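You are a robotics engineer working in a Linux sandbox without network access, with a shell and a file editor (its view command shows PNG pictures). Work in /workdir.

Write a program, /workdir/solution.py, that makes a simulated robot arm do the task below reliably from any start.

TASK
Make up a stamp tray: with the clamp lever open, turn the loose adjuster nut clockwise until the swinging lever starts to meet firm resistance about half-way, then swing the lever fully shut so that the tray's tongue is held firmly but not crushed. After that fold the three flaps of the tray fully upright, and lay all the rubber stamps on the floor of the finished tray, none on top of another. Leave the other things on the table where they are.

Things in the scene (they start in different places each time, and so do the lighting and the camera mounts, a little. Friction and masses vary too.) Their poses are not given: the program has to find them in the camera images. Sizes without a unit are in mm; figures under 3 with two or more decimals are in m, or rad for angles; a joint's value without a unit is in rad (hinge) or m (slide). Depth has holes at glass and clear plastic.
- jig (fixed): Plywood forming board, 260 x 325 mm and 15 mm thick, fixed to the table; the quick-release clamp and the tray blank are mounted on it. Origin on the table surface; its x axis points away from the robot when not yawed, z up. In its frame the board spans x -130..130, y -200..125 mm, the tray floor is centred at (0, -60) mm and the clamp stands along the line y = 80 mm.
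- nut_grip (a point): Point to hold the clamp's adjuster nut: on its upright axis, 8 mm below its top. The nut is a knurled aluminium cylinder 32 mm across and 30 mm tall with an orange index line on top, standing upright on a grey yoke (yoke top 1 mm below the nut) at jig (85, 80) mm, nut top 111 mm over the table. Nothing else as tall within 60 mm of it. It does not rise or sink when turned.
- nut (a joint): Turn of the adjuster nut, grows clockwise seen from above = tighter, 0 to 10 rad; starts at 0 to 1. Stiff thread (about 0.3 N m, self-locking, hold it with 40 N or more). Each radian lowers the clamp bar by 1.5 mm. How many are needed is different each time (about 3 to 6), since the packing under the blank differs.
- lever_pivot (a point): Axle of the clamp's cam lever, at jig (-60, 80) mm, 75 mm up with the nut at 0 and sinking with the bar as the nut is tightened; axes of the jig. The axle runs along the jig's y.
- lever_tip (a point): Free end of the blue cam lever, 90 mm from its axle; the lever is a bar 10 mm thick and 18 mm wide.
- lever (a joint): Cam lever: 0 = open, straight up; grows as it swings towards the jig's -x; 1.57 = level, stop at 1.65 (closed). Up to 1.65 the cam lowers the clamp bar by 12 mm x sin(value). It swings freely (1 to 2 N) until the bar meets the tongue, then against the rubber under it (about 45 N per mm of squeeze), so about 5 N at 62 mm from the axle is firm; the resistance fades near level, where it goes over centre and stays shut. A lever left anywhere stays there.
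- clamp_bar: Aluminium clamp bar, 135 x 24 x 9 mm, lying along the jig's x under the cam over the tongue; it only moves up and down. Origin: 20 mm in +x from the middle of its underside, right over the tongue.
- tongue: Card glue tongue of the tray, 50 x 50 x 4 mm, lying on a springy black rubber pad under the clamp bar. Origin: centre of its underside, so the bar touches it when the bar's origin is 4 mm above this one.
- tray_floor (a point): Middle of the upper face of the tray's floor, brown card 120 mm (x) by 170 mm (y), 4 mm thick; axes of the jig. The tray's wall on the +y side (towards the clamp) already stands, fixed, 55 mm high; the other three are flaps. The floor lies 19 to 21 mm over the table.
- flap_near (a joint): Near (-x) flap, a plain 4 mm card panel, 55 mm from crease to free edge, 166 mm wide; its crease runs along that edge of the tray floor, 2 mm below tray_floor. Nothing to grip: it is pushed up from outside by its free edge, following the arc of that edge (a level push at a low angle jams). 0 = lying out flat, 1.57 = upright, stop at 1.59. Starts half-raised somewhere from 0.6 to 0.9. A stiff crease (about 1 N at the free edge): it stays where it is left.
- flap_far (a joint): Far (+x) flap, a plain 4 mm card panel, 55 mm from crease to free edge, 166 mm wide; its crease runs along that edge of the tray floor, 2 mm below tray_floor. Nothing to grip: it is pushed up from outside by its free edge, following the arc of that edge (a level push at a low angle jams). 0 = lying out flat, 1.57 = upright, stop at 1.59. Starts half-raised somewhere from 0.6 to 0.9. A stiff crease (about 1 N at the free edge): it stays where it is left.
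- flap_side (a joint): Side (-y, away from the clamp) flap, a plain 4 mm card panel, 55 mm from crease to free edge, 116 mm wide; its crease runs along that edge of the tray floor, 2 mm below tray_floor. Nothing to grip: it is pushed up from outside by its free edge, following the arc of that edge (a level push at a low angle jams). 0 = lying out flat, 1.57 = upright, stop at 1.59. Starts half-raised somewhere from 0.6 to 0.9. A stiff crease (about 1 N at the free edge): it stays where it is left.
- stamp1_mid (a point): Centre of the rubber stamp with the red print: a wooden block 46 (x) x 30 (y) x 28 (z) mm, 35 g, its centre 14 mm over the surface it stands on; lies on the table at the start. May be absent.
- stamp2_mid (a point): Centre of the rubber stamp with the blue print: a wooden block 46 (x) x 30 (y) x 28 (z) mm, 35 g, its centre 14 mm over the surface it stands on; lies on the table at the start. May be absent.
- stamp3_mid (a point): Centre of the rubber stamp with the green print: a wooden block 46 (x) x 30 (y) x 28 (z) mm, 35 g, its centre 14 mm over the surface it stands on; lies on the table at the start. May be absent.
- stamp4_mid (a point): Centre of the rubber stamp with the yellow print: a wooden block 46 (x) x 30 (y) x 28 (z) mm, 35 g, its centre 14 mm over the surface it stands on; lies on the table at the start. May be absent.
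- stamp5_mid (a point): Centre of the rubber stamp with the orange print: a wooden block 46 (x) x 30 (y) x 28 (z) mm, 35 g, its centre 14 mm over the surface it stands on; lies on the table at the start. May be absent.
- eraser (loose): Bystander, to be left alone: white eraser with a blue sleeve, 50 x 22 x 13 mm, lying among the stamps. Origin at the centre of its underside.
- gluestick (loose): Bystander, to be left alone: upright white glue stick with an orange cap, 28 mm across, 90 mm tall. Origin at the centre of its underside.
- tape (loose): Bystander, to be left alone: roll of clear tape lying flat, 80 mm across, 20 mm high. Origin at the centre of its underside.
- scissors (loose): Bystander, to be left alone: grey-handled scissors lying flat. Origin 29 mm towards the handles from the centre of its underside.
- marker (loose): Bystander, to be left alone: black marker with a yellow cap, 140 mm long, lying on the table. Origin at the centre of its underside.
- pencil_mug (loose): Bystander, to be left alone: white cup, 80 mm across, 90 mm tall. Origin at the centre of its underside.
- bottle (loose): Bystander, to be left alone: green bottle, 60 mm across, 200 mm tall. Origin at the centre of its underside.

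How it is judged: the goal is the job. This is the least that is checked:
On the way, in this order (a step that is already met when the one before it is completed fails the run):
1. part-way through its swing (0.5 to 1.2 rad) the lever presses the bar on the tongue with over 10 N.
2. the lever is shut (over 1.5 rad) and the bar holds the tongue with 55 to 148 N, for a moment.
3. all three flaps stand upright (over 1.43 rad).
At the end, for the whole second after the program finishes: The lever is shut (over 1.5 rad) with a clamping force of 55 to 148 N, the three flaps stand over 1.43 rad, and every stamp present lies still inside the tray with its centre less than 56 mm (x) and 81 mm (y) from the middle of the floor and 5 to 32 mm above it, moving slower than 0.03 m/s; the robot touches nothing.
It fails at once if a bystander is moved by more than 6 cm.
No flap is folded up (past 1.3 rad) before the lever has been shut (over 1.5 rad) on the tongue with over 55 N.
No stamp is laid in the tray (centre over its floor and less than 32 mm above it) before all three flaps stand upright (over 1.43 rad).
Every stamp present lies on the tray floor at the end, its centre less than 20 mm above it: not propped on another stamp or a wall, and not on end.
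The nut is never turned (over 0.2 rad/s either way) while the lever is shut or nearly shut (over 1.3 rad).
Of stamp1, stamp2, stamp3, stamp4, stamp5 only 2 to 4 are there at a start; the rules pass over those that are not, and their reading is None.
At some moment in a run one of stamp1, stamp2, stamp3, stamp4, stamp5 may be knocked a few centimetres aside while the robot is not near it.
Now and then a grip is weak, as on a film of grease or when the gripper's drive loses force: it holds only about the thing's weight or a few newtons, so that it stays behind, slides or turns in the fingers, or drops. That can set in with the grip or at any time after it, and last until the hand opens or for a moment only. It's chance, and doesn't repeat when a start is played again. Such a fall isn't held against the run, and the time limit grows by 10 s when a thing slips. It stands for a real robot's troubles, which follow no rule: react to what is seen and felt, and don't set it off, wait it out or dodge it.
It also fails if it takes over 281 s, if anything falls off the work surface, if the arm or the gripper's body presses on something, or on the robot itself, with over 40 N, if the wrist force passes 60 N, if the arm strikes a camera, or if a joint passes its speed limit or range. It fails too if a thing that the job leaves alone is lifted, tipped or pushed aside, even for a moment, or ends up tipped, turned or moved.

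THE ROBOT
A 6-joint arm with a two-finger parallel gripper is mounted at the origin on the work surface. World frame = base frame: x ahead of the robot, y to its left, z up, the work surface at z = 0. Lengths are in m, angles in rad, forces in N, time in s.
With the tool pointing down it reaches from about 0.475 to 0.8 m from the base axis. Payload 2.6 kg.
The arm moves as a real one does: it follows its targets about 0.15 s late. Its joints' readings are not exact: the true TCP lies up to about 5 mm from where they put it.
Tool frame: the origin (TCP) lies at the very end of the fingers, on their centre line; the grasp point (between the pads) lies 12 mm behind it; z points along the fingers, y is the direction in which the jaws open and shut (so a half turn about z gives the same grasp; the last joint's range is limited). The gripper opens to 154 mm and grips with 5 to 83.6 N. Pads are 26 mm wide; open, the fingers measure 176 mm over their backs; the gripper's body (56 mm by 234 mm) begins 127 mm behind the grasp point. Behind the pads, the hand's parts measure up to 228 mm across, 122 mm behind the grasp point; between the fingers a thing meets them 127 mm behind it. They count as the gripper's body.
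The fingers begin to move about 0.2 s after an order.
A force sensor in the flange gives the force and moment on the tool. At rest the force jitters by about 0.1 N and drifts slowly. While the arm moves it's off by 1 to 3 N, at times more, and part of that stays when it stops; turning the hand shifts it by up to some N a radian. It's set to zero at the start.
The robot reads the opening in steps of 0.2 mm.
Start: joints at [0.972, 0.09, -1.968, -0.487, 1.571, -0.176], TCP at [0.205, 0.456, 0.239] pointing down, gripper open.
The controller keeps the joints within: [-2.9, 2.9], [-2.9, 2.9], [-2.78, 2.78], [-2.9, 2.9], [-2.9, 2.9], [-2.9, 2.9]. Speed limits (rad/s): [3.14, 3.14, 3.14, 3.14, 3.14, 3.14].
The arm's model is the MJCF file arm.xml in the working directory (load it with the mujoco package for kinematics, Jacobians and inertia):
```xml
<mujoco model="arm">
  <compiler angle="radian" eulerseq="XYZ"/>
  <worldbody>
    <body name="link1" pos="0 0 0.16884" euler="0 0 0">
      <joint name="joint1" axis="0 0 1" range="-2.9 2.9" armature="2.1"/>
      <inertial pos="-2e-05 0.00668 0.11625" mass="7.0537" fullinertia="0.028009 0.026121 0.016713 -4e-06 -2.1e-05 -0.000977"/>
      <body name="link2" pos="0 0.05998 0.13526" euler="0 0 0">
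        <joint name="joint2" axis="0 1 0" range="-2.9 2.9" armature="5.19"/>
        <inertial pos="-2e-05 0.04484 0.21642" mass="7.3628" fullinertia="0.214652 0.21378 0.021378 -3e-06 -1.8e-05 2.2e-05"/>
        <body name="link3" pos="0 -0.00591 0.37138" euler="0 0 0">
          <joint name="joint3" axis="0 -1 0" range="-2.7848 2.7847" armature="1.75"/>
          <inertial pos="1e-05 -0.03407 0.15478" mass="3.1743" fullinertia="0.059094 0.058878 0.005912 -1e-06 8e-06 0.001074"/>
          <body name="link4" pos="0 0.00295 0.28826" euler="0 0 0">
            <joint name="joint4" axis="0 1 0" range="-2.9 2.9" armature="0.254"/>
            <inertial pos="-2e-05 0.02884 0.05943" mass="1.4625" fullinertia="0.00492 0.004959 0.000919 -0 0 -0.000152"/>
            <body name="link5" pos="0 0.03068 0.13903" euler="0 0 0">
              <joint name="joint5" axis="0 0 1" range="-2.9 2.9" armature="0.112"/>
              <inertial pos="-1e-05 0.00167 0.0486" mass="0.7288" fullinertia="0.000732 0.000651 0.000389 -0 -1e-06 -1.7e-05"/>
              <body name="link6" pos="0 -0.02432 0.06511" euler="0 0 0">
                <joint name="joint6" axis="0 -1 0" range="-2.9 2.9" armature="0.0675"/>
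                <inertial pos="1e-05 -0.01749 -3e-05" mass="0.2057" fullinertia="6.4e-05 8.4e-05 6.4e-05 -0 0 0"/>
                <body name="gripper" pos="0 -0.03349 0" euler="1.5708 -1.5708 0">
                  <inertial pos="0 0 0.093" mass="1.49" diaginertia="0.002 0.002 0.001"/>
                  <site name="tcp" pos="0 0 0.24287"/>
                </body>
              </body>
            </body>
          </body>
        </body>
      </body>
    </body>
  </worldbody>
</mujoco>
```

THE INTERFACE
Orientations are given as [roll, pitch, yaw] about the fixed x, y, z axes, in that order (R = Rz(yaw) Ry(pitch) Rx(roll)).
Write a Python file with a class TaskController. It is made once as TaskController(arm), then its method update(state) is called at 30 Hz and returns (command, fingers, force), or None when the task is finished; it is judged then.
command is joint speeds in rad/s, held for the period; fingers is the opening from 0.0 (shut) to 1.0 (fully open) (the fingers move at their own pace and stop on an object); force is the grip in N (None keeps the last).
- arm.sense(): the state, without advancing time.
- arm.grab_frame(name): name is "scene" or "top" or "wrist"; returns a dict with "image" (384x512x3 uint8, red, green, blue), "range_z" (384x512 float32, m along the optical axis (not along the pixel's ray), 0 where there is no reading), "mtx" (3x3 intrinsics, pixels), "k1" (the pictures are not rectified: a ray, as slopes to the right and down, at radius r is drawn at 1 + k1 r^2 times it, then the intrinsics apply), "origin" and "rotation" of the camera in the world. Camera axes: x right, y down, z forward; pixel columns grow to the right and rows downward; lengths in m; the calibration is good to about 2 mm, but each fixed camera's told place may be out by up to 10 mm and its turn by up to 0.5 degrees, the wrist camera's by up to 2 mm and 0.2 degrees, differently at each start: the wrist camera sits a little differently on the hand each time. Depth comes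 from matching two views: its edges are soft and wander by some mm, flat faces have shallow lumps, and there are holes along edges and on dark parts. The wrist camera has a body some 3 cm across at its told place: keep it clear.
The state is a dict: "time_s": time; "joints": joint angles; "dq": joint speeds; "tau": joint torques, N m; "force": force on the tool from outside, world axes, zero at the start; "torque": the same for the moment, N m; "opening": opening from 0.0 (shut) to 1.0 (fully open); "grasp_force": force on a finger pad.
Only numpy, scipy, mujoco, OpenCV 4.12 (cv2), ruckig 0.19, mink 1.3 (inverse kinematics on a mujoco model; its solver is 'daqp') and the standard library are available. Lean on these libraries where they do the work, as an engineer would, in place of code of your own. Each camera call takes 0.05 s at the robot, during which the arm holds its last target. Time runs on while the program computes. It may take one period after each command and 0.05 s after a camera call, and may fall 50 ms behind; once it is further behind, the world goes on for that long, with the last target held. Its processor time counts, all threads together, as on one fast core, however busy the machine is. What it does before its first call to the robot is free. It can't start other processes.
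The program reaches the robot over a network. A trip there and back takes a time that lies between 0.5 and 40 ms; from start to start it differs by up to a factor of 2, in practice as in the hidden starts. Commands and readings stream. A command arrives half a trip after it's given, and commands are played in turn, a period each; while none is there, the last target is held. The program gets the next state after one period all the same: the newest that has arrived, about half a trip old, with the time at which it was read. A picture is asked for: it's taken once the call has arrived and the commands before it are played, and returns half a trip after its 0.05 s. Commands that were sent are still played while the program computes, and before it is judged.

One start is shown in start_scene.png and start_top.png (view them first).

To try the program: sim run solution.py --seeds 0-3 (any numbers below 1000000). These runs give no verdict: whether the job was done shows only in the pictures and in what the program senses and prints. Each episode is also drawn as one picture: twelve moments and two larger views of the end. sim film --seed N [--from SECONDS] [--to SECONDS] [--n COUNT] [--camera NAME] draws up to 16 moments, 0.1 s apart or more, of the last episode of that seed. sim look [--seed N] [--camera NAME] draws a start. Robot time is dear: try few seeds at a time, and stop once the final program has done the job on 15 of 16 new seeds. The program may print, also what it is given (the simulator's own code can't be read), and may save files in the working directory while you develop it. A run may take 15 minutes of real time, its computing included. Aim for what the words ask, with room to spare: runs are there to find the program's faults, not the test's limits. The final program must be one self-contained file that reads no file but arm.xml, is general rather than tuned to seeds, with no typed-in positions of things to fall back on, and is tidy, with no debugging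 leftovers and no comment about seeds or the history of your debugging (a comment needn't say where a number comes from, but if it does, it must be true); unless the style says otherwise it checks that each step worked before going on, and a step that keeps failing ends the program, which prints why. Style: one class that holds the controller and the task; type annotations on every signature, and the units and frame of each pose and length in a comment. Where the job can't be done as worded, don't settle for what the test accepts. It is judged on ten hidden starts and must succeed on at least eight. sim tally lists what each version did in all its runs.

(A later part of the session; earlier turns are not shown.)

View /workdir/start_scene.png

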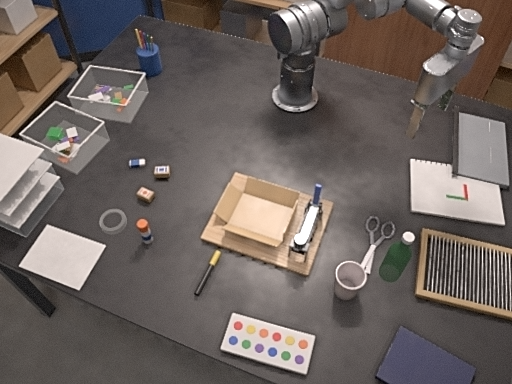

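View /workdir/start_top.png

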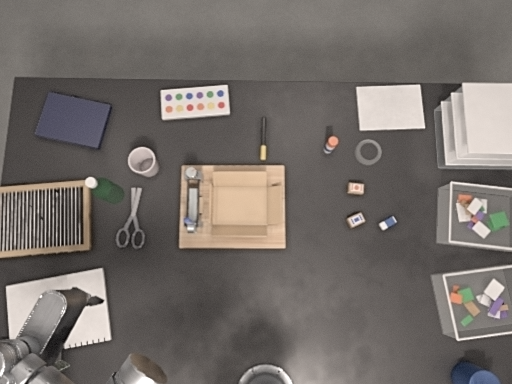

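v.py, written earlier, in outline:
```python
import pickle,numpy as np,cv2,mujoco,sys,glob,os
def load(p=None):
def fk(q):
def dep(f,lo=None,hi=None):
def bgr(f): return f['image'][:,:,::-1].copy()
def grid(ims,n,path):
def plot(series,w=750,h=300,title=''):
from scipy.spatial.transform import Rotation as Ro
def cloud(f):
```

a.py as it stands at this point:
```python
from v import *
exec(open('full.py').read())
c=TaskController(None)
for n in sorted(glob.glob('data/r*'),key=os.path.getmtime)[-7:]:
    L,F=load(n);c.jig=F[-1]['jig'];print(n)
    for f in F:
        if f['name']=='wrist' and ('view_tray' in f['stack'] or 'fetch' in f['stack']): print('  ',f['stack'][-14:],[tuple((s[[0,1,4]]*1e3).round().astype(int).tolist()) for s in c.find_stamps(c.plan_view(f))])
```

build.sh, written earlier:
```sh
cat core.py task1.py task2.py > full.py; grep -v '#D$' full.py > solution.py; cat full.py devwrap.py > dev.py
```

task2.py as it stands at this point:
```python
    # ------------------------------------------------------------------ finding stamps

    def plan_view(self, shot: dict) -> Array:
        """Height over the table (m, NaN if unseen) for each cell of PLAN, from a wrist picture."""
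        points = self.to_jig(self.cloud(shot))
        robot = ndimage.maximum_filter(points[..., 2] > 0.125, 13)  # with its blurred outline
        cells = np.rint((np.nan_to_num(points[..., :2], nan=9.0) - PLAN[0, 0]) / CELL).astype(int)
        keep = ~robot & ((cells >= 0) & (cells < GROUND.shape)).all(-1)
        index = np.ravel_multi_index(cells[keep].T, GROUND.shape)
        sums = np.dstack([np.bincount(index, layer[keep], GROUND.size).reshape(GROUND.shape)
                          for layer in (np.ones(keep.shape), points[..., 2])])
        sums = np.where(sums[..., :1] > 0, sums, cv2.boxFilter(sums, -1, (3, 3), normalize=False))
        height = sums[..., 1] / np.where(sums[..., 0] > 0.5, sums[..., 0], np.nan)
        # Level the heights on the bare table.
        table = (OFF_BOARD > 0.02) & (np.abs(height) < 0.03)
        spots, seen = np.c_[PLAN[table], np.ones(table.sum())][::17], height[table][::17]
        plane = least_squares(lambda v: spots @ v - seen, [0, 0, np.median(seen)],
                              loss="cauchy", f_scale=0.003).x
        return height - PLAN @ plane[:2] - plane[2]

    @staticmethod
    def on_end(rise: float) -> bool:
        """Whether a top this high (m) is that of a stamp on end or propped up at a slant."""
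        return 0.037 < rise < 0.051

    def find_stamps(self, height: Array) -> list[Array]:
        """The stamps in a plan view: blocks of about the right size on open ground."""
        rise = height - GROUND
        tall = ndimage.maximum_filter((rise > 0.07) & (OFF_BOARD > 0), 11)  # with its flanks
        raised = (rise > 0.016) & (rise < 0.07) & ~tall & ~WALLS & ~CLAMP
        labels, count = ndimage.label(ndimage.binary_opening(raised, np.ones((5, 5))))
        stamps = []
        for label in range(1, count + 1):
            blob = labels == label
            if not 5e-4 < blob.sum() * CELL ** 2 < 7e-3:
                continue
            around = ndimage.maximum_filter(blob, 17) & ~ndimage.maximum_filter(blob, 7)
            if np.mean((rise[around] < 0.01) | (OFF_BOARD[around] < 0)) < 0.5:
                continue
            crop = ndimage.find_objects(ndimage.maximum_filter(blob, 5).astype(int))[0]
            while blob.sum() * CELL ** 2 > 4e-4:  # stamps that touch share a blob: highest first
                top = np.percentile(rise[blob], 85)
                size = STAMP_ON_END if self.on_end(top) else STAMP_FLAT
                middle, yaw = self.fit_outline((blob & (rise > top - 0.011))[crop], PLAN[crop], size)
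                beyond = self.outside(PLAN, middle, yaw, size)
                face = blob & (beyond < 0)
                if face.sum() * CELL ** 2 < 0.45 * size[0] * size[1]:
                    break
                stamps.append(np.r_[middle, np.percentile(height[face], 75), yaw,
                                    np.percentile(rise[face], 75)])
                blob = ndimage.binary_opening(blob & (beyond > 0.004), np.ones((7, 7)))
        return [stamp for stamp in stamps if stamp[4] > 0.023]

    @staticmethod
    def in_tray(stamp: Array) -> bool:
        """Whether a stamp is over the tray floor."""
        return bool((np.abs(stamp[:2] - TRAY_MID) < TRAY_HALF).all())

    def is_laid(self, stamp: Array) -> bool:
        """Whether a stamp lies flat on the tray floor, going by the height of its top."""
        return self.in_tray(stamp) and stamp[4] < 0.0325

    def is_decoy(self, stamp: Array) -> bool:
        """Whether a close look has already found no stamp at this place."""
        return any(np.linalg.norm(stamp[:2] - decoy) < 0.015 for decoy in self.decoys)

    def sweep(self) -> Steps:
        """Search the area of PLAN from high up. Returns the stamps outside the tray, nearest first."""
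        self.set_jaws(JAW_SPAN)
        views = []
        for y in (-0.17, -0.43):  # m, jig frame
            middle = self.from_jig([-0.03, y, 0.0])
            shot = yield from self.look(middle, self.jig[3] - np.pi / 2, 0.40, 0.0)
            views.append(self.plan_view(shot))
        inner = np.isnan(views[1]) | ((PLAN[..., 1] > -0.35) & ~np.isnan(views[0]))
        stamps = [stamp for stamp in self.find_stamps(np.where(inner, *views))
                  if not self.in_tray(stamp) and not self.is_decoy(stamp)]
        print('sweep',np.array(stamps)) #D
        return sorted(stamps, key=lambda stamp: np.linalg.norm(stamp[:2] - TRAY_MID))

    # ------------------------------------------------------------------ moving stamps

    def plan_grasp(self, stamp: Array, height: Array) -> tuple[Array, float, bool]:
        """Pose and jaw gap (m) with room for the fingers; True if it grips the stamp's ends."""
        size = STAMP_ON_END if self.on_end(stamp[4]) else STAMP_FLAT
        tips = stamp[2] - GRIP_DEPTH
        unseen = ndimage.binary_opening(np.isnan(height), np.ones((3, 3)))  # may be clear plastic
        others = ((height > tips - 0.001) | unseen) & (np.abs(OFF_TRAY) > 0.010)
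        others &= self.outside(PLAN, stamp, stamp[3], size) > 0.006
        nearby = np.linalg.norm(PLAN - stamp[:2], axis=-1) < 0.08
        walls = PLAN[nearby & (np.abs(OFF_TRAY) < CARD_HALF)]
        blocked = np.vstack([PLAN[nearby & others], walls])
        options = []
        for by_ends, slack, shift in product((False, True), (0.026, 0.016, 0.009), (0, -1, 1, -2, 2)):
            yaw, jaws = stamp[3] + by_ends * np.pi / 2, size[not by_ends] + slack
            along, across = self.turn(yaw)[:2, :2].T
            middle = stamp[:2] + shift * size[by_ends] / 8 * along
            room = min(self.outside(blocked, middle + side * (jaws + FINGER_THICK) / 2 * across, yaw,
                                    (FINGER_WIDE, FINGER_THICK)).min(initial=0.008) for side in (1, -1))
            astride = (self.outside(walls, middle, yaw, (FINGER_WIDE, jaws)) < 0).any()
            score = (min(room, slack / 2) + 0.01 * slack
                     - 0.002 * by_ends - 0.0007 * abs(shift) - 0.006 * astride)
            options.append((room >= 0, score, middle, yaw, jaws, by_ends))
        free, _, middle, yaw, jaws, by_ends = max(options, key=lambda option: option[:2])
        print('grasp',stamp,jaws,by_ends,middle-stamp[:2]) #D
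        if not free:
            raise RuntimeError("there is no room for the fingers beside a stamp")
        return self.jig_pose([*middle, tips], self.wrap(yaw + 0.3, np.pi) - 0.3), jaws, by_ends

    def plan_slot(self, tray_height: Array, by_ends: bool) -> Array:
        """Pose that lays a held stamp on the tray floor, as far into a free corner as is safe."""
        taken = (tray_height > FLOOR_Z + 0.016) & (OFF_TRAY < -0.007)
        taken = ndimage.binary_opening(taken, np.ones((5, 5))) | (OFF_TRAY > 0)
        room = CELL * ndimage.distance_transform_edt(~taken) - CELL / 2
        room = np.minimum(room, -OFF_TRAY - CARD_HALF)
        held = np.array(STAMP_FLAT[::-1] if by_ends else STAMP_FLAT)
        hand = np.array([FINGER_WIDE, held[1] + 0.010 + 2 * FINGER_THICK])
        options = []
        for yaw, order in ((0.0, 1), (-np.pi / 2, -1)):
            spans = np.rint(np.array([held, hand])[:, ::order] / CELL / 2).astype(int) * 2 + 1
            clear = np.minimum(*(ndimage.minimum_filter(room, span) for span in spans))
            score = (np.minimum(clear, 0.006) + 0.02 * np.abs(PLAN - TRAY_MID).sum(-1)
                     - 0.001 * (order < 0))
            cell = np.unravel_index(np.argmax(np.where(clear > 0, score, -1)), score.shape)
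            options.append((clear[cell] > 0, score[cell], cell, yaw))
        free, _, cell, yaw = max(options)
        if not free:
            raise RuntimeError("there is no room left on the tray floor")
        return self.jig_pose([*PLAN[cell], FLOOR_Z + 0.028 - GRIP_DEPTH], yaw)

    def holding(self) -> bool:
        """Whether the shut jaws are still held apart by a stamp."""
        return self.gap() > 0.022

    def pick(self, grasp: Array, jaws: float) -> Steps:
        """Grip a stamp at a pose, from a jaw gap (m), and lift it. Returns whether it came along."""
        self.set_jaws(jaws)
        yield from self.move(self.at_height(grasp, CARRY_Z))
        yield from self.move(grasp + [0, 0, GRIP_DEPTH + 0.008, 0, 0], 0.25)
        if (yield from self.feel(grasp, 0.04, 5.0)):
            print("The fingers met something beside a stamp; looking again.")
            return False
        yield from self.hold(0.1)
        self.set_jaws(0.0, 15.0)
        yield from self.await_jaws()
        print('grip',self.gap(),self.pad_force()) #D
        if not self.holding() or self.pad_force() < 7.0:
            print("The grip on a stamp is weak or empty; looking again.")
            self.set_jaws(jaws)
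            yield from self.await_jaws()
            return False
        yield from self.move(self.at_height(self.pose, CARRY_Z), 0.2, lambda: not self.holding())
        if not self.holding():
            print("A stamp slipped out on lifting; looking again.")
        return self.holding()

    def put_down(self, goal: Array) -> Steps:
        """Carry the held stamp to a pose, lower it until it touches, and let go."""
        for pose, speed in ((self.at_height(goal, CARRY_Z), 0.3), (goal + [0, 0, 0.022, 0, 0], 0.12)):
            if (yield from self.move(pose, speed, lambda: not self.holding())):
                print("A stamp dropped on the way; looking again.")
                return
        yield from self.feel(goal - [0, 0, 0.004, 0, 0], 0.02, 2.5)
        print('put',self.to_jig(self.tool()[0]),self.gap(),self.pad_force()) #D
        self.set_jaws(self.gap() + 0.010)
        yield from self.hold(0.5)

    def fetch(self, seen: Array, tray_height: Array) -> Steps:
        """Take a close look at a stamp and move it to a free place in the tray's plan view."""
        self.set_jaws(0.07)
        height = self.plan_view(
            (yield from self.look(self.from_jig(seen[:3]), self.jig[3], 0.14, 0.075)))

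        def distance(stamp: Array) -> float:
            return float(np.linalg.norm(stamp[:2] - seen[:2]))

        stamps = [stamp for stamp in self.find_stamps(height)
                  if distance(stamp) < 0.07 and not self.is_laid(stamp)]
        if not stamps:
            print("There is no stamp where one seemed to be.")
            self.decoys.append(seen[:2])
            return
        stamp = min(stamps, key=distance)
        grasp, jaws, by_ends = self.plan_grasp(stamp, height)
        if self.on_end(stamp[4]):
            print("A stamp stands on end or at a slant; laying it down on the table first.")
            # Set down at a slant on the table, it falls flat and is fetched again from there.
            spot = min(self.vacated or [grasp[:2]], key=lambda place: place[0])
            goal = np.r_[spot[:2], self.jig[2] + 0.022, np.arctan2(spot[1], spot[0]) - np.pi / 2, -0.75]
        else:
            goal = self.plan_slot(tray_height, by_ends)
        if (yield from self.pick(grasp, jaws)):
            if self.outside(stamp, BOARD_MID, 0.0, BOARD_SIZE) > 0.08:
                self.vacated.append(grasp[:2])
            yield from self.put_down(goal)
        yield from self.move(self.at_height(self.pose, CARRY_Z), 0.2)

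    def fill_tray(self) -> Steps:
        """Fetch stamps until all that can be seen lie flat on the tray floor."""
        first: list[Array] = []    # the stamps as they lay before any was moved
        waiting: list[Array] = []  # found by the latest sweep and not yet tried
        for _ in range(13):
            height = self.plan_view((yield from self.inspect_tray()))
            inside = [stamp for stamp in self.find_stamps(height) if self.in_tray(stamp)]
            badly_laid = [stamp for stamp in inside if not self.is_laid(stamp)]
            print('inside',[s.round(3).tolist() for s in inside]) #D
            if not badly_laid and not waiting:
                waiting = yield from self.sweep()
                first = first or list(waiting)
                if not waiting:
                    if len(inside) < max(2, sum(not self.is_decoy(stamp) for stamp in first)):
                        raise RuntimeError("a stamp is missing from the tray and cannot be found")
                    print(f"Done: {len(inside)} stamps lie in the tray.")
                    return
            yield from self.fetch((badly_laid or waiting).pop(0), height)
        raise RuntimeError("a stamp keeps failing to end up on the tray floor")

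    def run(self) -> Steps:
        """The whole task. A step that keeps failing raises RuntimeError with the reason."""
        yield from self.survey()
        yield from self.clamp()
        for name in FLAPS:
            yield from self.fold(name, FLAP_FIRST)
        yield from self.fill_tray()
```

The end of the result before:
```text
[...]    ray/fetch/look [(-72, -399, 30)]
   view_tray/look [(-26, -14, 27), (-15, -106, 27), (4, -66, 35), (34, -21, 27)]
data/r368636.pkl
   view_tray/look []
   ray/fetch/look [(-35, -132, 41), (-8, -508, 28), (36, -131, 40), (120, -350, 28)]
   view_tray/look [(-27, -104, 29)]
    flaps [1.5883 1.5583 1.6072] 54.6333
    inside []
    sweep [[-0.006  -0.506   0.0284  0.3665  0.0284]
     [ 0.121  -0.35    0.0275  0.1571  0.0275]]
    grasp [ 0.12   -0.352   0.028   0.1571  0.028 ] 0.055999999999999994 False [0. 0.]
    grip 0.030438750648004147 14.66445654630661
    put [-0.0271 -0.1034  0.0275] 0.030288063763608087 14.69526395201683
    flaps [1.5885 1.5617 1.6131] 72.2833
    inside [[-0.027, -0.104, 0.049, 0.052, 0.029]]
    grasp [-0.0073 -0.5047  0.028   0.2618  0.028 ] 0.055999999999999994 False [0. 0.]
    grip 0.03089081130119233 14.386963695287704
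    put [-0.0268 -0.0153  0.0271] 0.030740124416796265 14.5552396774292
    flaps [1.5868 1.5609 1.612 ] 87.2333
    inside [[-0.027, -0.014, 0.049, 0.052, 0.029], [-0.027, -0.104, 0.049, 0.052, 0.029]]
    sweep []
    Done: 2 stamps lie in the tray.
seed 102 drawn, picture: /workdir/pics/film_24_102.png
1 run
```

```bash
cd /workdir; python - <<'E'
s=open('task2.py').read()
s=s.replace('''        rise = height - GROUND
''','''        rise = height - GROUND
        slope = np.nan_to_num(np.hypot(*np.gradient(height, CELL)), nan=9.0)
''')
s=s.replace('''                stamps.append(np.r_[middle, np.percentile(height[face], 75), yaw,
                                    np.percentile(rise[face], 75)])
''','''                print('   slope',middle.round(3),np.median(slope[face]).round(2)) if SL else 0 #D
                if np.median(slope[face]) < 1.1:  # a wall seen askew smears into a steeper ramp
                    stamps.append(np.r_[middle, np.percentile(height[face], 75), yaw,
                                        np.percentile(rise[face], 75)])
''')
open('task2.py','w').write(s)
E
sh build.sh; cat > a.py <<'E'
from v import *
SL=1
exec(open('full.py').read())
c=TaskController(None)
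for n in sorted(glob.glob('data/r*'),key=os.path.getmtime)[-7:]:
    L,F=load(n);c.jig=F[-1]['jig']
    for f in F:
        if f['name']=='wrist' and 'fill_tray' in f['stack']+'fill_tray'*any(k in f['stack'] for k in('view_tray','fetch','sweep')): c.find_stamps(c.plan_view(f))
L,F=load();ims=[]
for f in [f for f in F if 'sweep' in f['stack']][:2]:
    ims.append(cv2.applyColorMap(np.clip(np.nan_to_num(c.plan_view(f),nan=-1)/.06*230+25,0,255).astype(np.uint8),cv2.COLORMAP_TURBO)[::-1,::-1])
cv2.imwrite('pics/m.png',cv2.resize(np.hstack(ims),None,fx=2,fy=2))
E
python a.py | awk '{print $NF, $0}' | sort -n | tail -22; sed -i '/if SL else 0/d' task2.py; sh build.sh
```

View /workdir/pics/m.png

```text
0.45    slope [-0.028 -0.015] 0.45
0.46    slope [ 0.03  -0.014] 0.46
0.46    slope [-0.026 -0.016] 0.46
0.47    slope [-0.131 -0.439] 0.47
0.48    slope [-0.025 -0.104] 0.48
0.49    slope [-0.208 -0.529] 0.49
0.55    slope [ 0.028 -0.014] 0.55
0.67    slope [-0.006 -0.506] 0.67
0.69    slope [ 0.124 -0.352] 0.69
0.69    slope [-0.026 -0.014] 0.69
0.7    slope [ 0.119 -0.35 ] 0.7
0.72    slope [-0.03  -0.123] 0.72
0.73    slope [-0.026 -0.104] 0.73
0.99    slope [ 0.004 -0.066] 0.99
1.32    slope [-0.011 -0.131] 1.32
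1.41    slope [ 0.023 -0.131] 1.41
1.62    slope [-0.033 -0.132] 1.62
1.66    slope [ 0.027 -0.132] 1.66
1.82    slope [-0.045 -0.157] 1.82
1.83    slope [-0.047 -0.155] 1.83
1.86    slope [ 0.021 -0.155] 1.86
1.87    slope [-0.006 -0.155] 1.87
```

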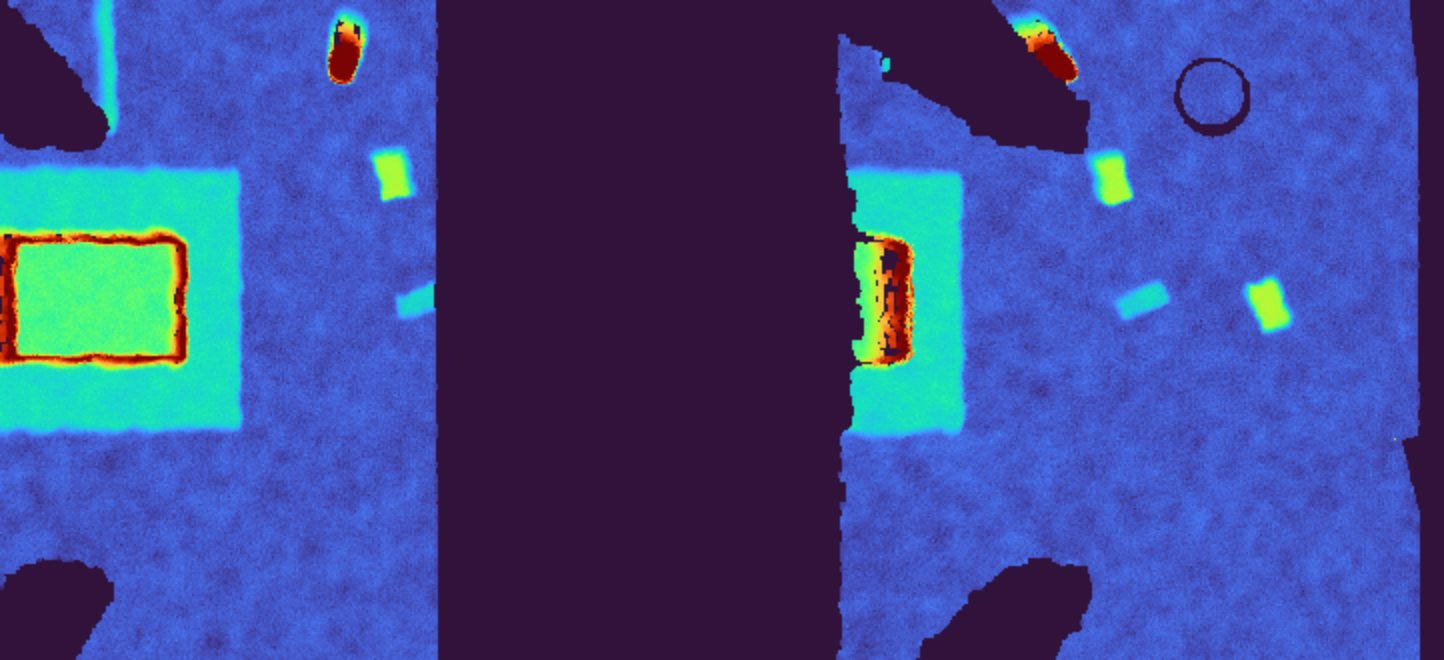

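```bash
cd /workdir; python - <<'E'
s=open('task2.py').read()
a='''                if np.median(slope[face]) < 1.1:  # a wall seen askew smears into a steeper ramp
'''
assert a in s
s=s.replace(a,'''                # A wall seen askew smears into a high, steep ramp, which is no stamp.
                if top < 0.033 or np.median(slope[face]) < 1.1:
''')
open('task2.py','w').write(s)
E
sh build.sh; grep -c '#D' solution.py; sim run solution.py --seeds 200-205
```

```text
0
seed 200: ran (144.02 s, 0.83 s of it while the program computed)
  peaks (forces smoothed over 0.04 s; joint_speed as a share of its limit): {'wrist_N': 19.88, 'joint_speed': 0.63}
  printed:
    Nut at 2.77 rad: the lever bites at 0.96 rad.
    Nut at 3.24 rad: the lever bites at 0.86 rad.
    Done: 4 stamps lie in the tray.
seed 201: ran (123.13 s, 0.79 s of it while the program computed)
  peaks (forces smoothed over 0.04 s; joint_speed as a share of its limit): {'wrist_N': 24.99, 'joint_speed': 0.61}
  printed:
    Nut at 3.06 rad: the lever bites at 0.85 rad.
    Done: 4 stamps lie in the tray.
seed 202: ran (112.18 s, 0.28 s of it while the program computed)
  peaks (forces smoothed over 0.04 s; joint_speed as a share of its limit): {'wrist_N': 23.28, 'joint_speed': 0.6}
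  printed:
    Nut at 2.95 rad: the lever bites at 0.93 rad.
    Nut at 3.26 rad: the lever bites at 0.86 rad.
    Done: 2 stamps lie in the tray.
seed 203: ran (112.73 s, 0.33 s of it while the program computed)
  peaks (forces smoothed over 0.04 s; joint_speed as a share of its limit): {'wrist_N': 22.56, 'joint_speed': 0.6}
  printed:
    Nut at 2.99 rad: the lever bites at 0.91 rad.
    Nut at 3.21 rad: the lever bites at 0.87 rad.
    Done: 2 stamps lie in the tray.
seed 204: ran (145.52 s, 0.78 s of it while the program computed)
  peaks (forces smoothed over 0.04 s; joint_speed as a share of its limit): {'wrist_N': 21.73, 'joint_speed': 0.61}
  printed:
    Nut at 2.87 rad: the lever bites at 1.10 rad.
    Nut at 3.95 rad: the lever bites at 0.87 rad.
    Done: 4 stamps lie in the tray.
seed 205: ran (113.72 s, 0.26 s of it while the program computed)
  peaks (forces smoothed over 0.04 s; joint_speed as a share of its limit): {'wrist_N': 23.24, 'joint_speed': 0.6}
  printed:
    Nut at 2.97 rad: the lever bites at 0.97 rad.
    Nut at 3.48 rad: the lever bites at 0.86 rad.
    Done: 2 stamps lie in the tray.
seed 200 drawn, picture: /workdir/pics/film_30_200.png
seed 201 drawn, picture: /workdir/pics/film_30_201.png
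seed 202 drawn, picture: /workdir/pics/film_30_202.png
seed 203 drawn, picture: /workdir/pics/film_30_203.png
seed 204 drawn, picture: /workdir/pics/film_30_204.png
seed 205 drawn, picture: /workdir/pics/film_30_205.png
6 run
```

```bash
cd /workdir; cat > ends.py <<'E'
from v import *
ims=[]
for s in sys.argv[1:]:
    f=cv2.imread(max(glob.glob(f'pics/film_*_{s}.png'),key=os.path.getmtime))
    a,b=f[:225,:300],f[450:675,900:]
    d=np.clip(cv2.absdiff(cv2.GaussianBlur(a,(3,3),0),cv2.GaussianBlur(b,(3,3),0)).astype(int)*4,0,255).astype(np.uint8)
    t=np.hstack([cv2.resize(f[675:,600:],(480,360),interpolation=cv2.INTER_AREA),cv2.resize(d,(480,360))]);cv2.putText(t,s,(200,20),0,.7,(0,255,255),2);ims.append(t)
grid(ims,2,'pics/m.png')
E
python ends.py 200 201 202 203 204 205
```

View /workdir/pics/m.png

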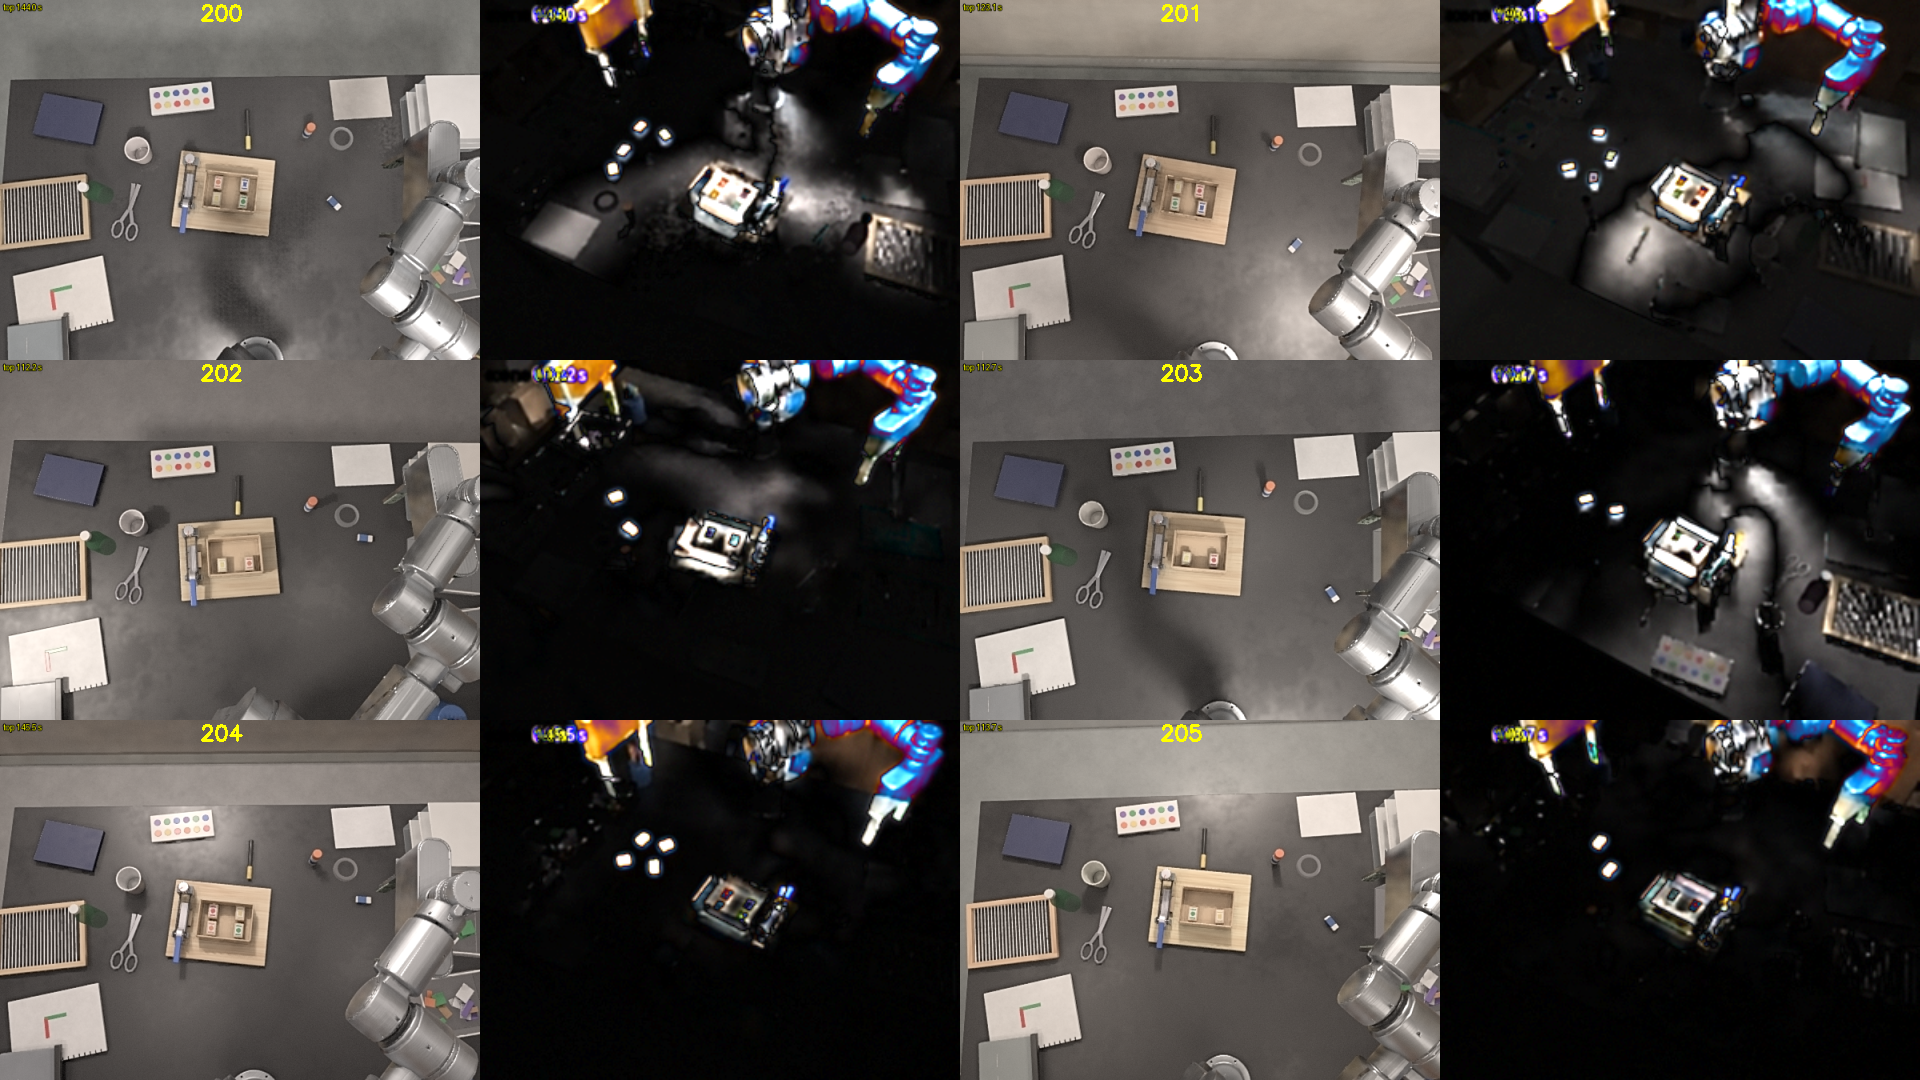

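```bash
cd /workdir; sim run solution.py --seeds 206-215 | grep -v -e drawn -e printed; python ends.py 206 207 208 209 210 211 212 213 214 215
```

View /workdir/pics/m.png

```bash
cd /workdir; cat dev.py sab.py > t.py; sim run t.py --seeds 11 | grep -v -e edges -e '^    grip 0.0[23].* 1[45]\.' -e flaps -e grasp
```

```text
seed 206: ran (142.07 s, 0.74 s of it while the program computed)
  peaks (forces smoothed over 0.04 s; joint_speed as a share of its limit): {'wrist_N': 23.34, 'joint_speed': 0.6}
    Nut at 2.98 rad: the lever bites at 0.83 rad.
    Nut at 2.78 rad: the lever bites at 0.87 rad.
    Done: 4 stamps lie in the tray.
seed 207: ran (137.1 s, 0.87 s of it while the program computed)
  peaks (forces smoothed over 0.04 s; joint_speed as a share of its limit): {'wrist_N': 24.69, 'joint_speed': 0.61}
    Nut at 3.00 rad: the lever bites at 0.86 rad.
    A stamp slipped out on lifting; looking again.
    Done: 4 stamps lie in the tray.
seed 208: ran (129.66 s, 0.47 s of it while the program computed)
  peaks (forces smoothed over 0.04 s; joint_speed as a share of its limit): {'wrist_N': 20.57, 'joint_speed': 0.6}
    Nut at 3.13 rad: the lever bites at 0.95 rad.
    Nut at 3.55 rad: the lever bites at 0.86 rad.
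    Done: 3 stamps lie in the tray.
seed 209: ran (124.5 s, 0.78 s of it while the program computed)
  peaks (forces smoothed over 0.04 s; joint_speed as a share of its limit): {'wrist_N': 23.63, 'joint_speed': 0.61}
    Nut at 3.04 rad: the lever bites at 0.87 rad.
    Done: 4 stamps lie in the tray.
seed 210: ran (113.23 s, 0.26 s of it while the program computed)
  peaks (forces smoothed over 0.04 s; joint_speed as a share of its limit): {'wrist_N': 24.76, 'joint_speed': 0.6}
    Nut at 3.09 rad: the lever bites at 0.96 rad.
    Nut at 3.56 rad: the lever bites at 0.87 rad.
    Done: 2 stamps lie in the tray.
seed 211: ran (127.02 s, 0.56 s of it while the program computed)
  peaks (forces smoothed over 0.04 s; joint_speed as a share of its limit): {'wrist_N': 24.14, 'joint_speed': 0.6}
    Nut at 2.88 rad: the lever bites at 0.83 rad.
    Nut at 2.69 rad: the lever bites at 0.87 rad.
    Done: 3 stamps lie in the tray.
seed 212: ran (76.65 s, 0.23 s of it while the program computed)
  peaks (forces smoothed over 0.04 s; joint_speed as a share of its limit): {'wrist_N': 49.64, 'joint_speed': 0.55}
    Nut at 2.98 rad: the lever swings freely.
    The nut has not followed the hand; gripping again.
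    The nut has not followed the hand; gripping again.
    The nut has not followed the hand; gripping again.
    The nut has not followed the hand; gripping again.
    The nut has not followed the hand; gripping again.
    Stopped at 75 s: the nut keeps slipping in the fingers
seed 213: ran (123.63 s, 0.85 s of it while the program computed)
  peaks (forces smoothed over 0.04 s; joint_speed as a share of its limit): {'wrist_N': 25.98, 'joint_speed': 0.6}
    Nut at 3.07 rad: the lever bites at 0.84 rad.
    Done: 4 stamps lie in the tray.
seed 214: ran (108.21 s, 0.46 s of it while the program computed)
  peaks (forces smoothed over 0.04 s; joint_speed as a share of its limit): {'wrist_N': 21.67, 'joint_speed': 0.59}
    Nut at 2.82 rad: the lever bites at 0.84 rad.
    Done: 3 stamps lie in the tray.
seed 215: ran (124.92 s, 0.76 s of it while the program computed)
  peaks (forces smoothed over 0.04 s; joint_speed as a share of its limit): {'wrist_N': 24.28, 'joint_speed': 0.6}
    Nut at 2.81 rad: the lever bites at 0.90 rad.
    Done: 4 stamps lie in the tray.
10 run
```

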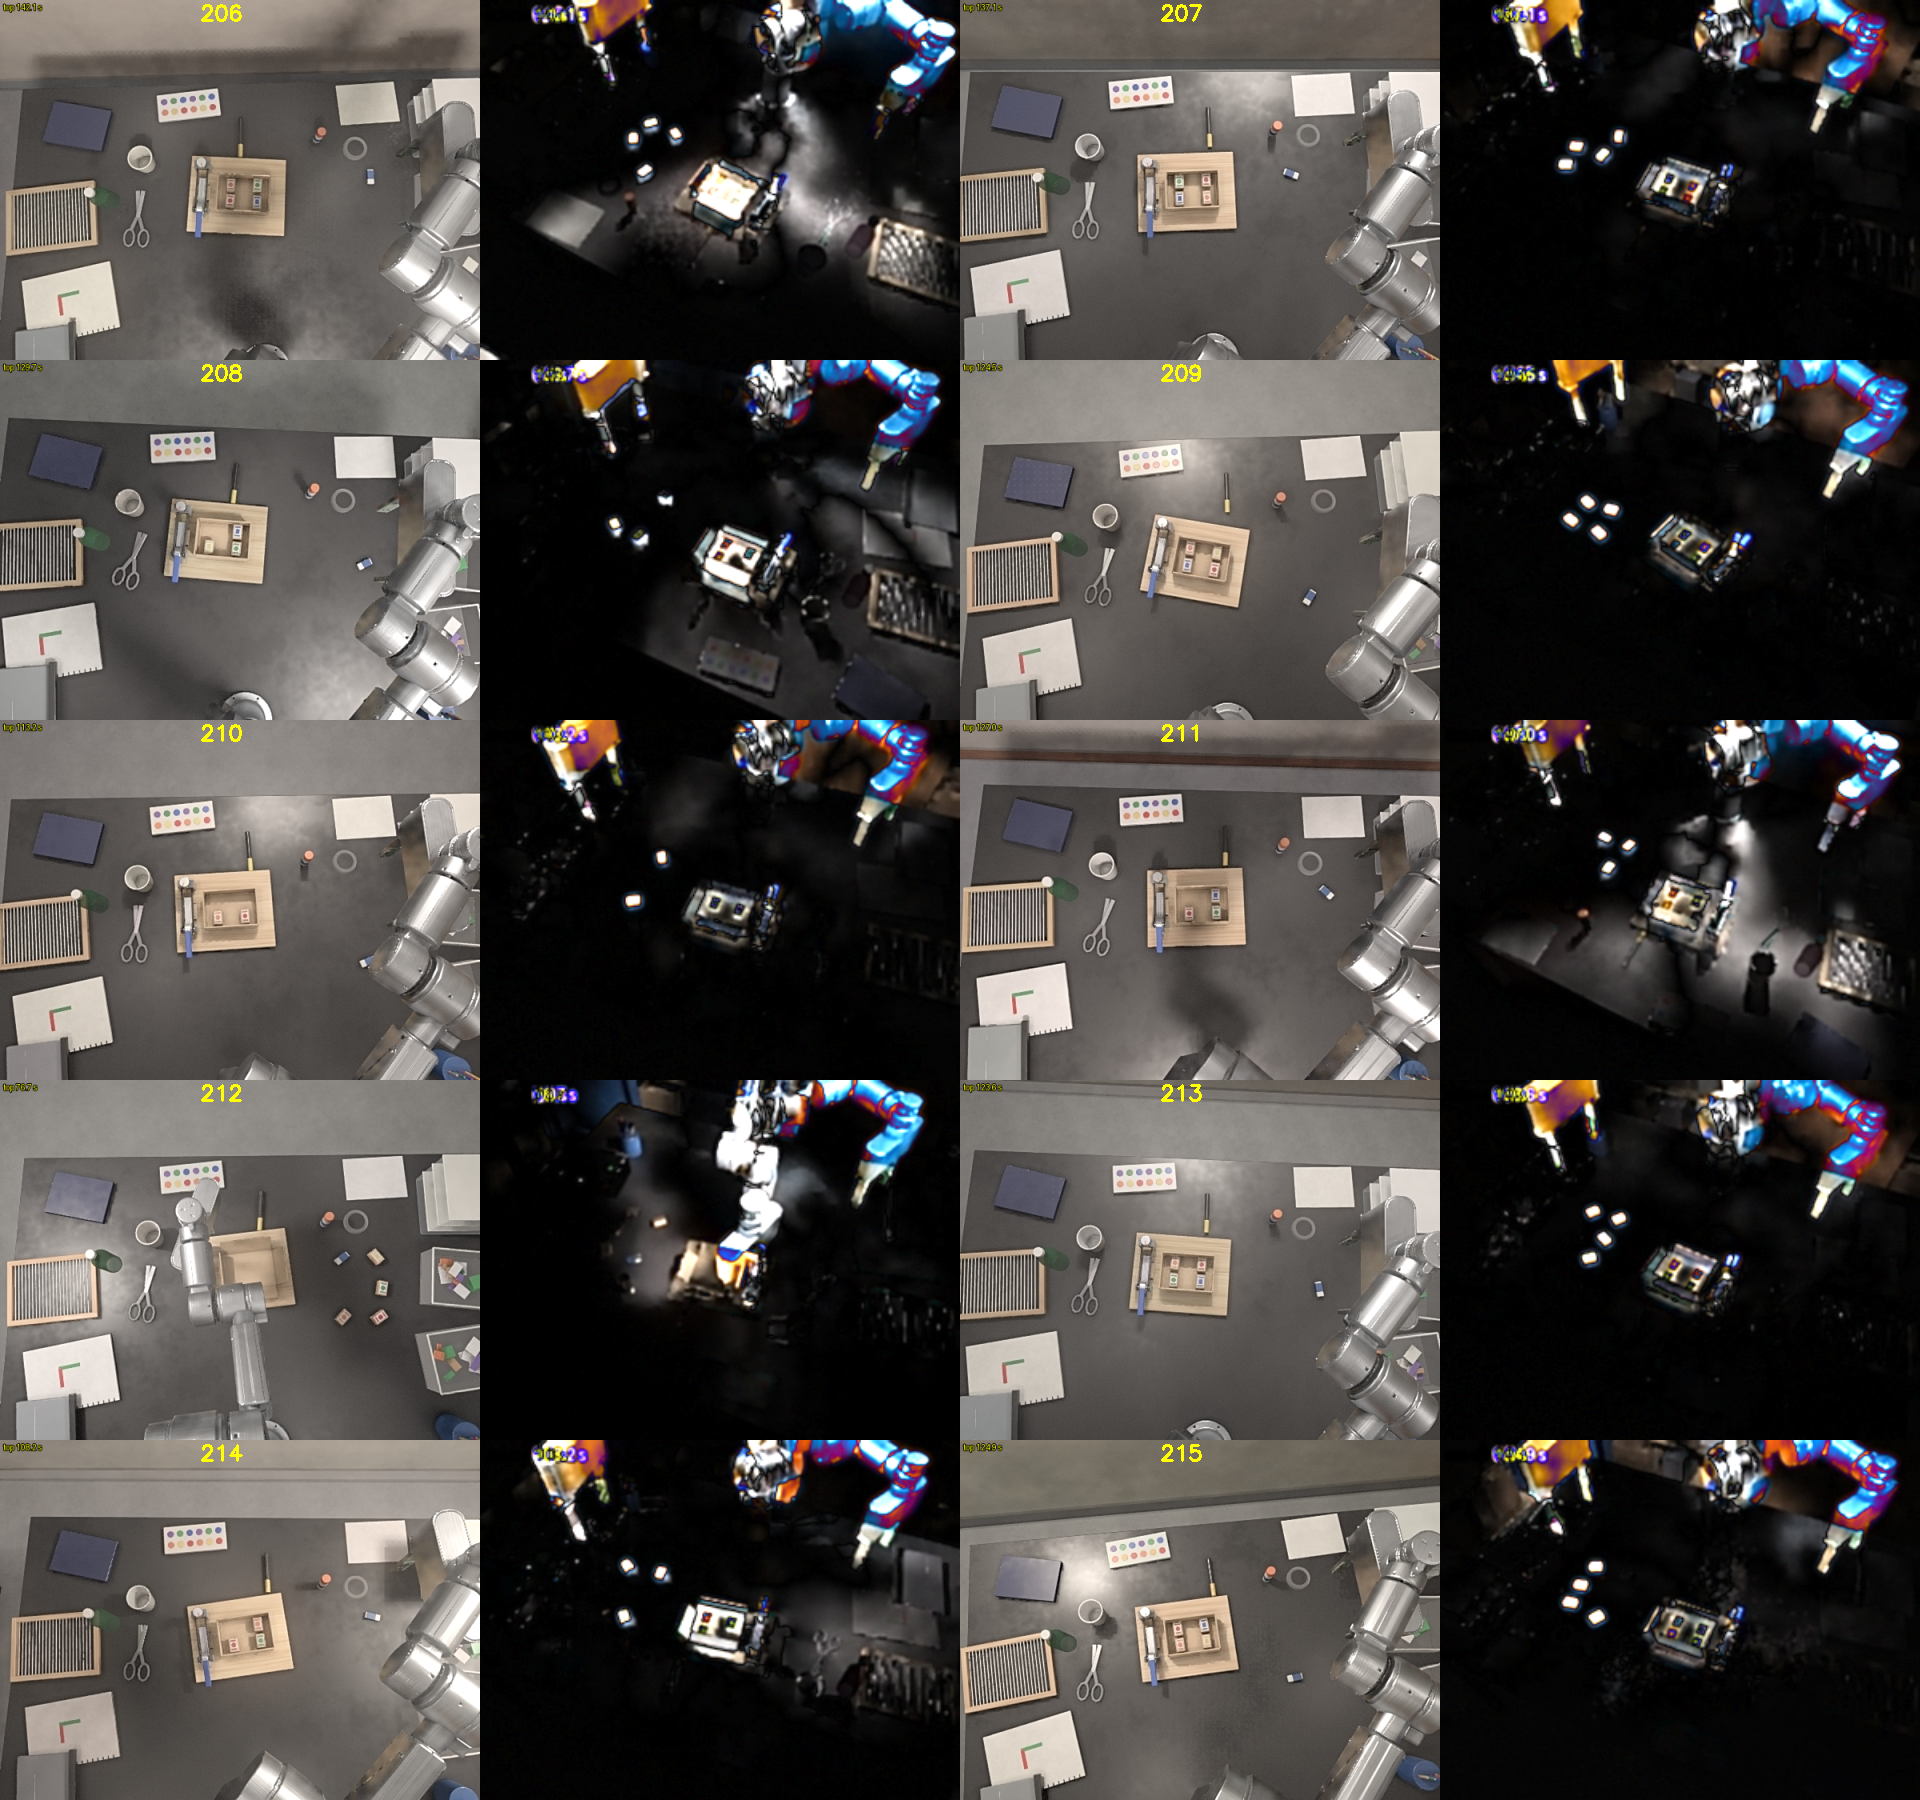

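```text
seed 11: ran (127.02 s, 1.04 s of it while the program computed)
  peaks (forces smoothed over 0.04 s; joint_speed as a share of its limit): {'wrist_N': 12.64, 'joint_speed': 0.61}
  printed:
    data/r362227.pkl
    fits [array([ 0.5356,  0.1196, -0.0042, -0.1767]), array([ 0.531 ,  0.1241, -0.0042, -0.1772])] [-0.0017  0.0027  0.    ]
    touch 0.002171833817975935
    far 0.00040849849964830903
    near 0.001137878807729649
    side 0.0002115351543204927
    inside []
    sweep [[-0.074  -0.398   0.0282 -0.9425  0.0282]
     [ 0.062  -0.505   0.0282  1.2043  0.0282]
     [ 0.156  -0.489   0.0274 -0.5236  0.0274]
     [ 0.197  -0.33    0.0285  0.2618  0.0285]]
    --- put 2
    put [-0.0268 -0.1031  0.0262] 0.029986689994815966 14.905789196491241
    inside [[-0.026, -0.104, 0.047, 0.052, 0.027]]
    --- put 3
    put [-0.0246 -0.0985  0.0506] 0.029836003110419902 15.000037550926208
    inside [[-0.025, -0.1, 0.075, 0.314, 0.055]]
    --- put 4
    put [-0.0268 -0.015   0.0253] 0.029836003110419902 15.001998245716095
    inside [[-0.027, -0.014, 0.047, 0.052, 0.027], [-0.026, -0.104, 0.047, 0.052, 0.027]]
    --- put 5
    inside [[-0.027, -0.014, 0.047, -0.052, 0.027], [-0.026, -0.104, 0.047, 0.052, 0.027]]
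    grip 0.029836003110419902 10.20621433854103
    --- put 6
    put [ 0.028  -0.103   0.0224] 0.029836003110419902 9.030084013938904
    inside [[-0.026, -0.104, 0.047, 0.105, 0.027], [-0.027, -0.014, 0.047, -0.052, 0.027], [0.028, -0.102, 0.047, 0.052, 0.027]]
    sweep [[ 0.004  -0.182   0.0428 -0.0524  0.0278]]
    grip 0.04580881285640228 14.985431134700775
    --- put 7
    inside [[-0.027, -0.014, 0.047, -0.052, 0.027], [0.028, -0.102, 0.047, -0.052, 0.027], [-0.026, -0.104, 0.048, 0.105, 0.028]]
    sweep []
    Stopped at 126 s: a stamp is missing from the tray and cannot be found
seed 11 drawn, picture: /workdir/pics/film_41_11.png
1 run
```

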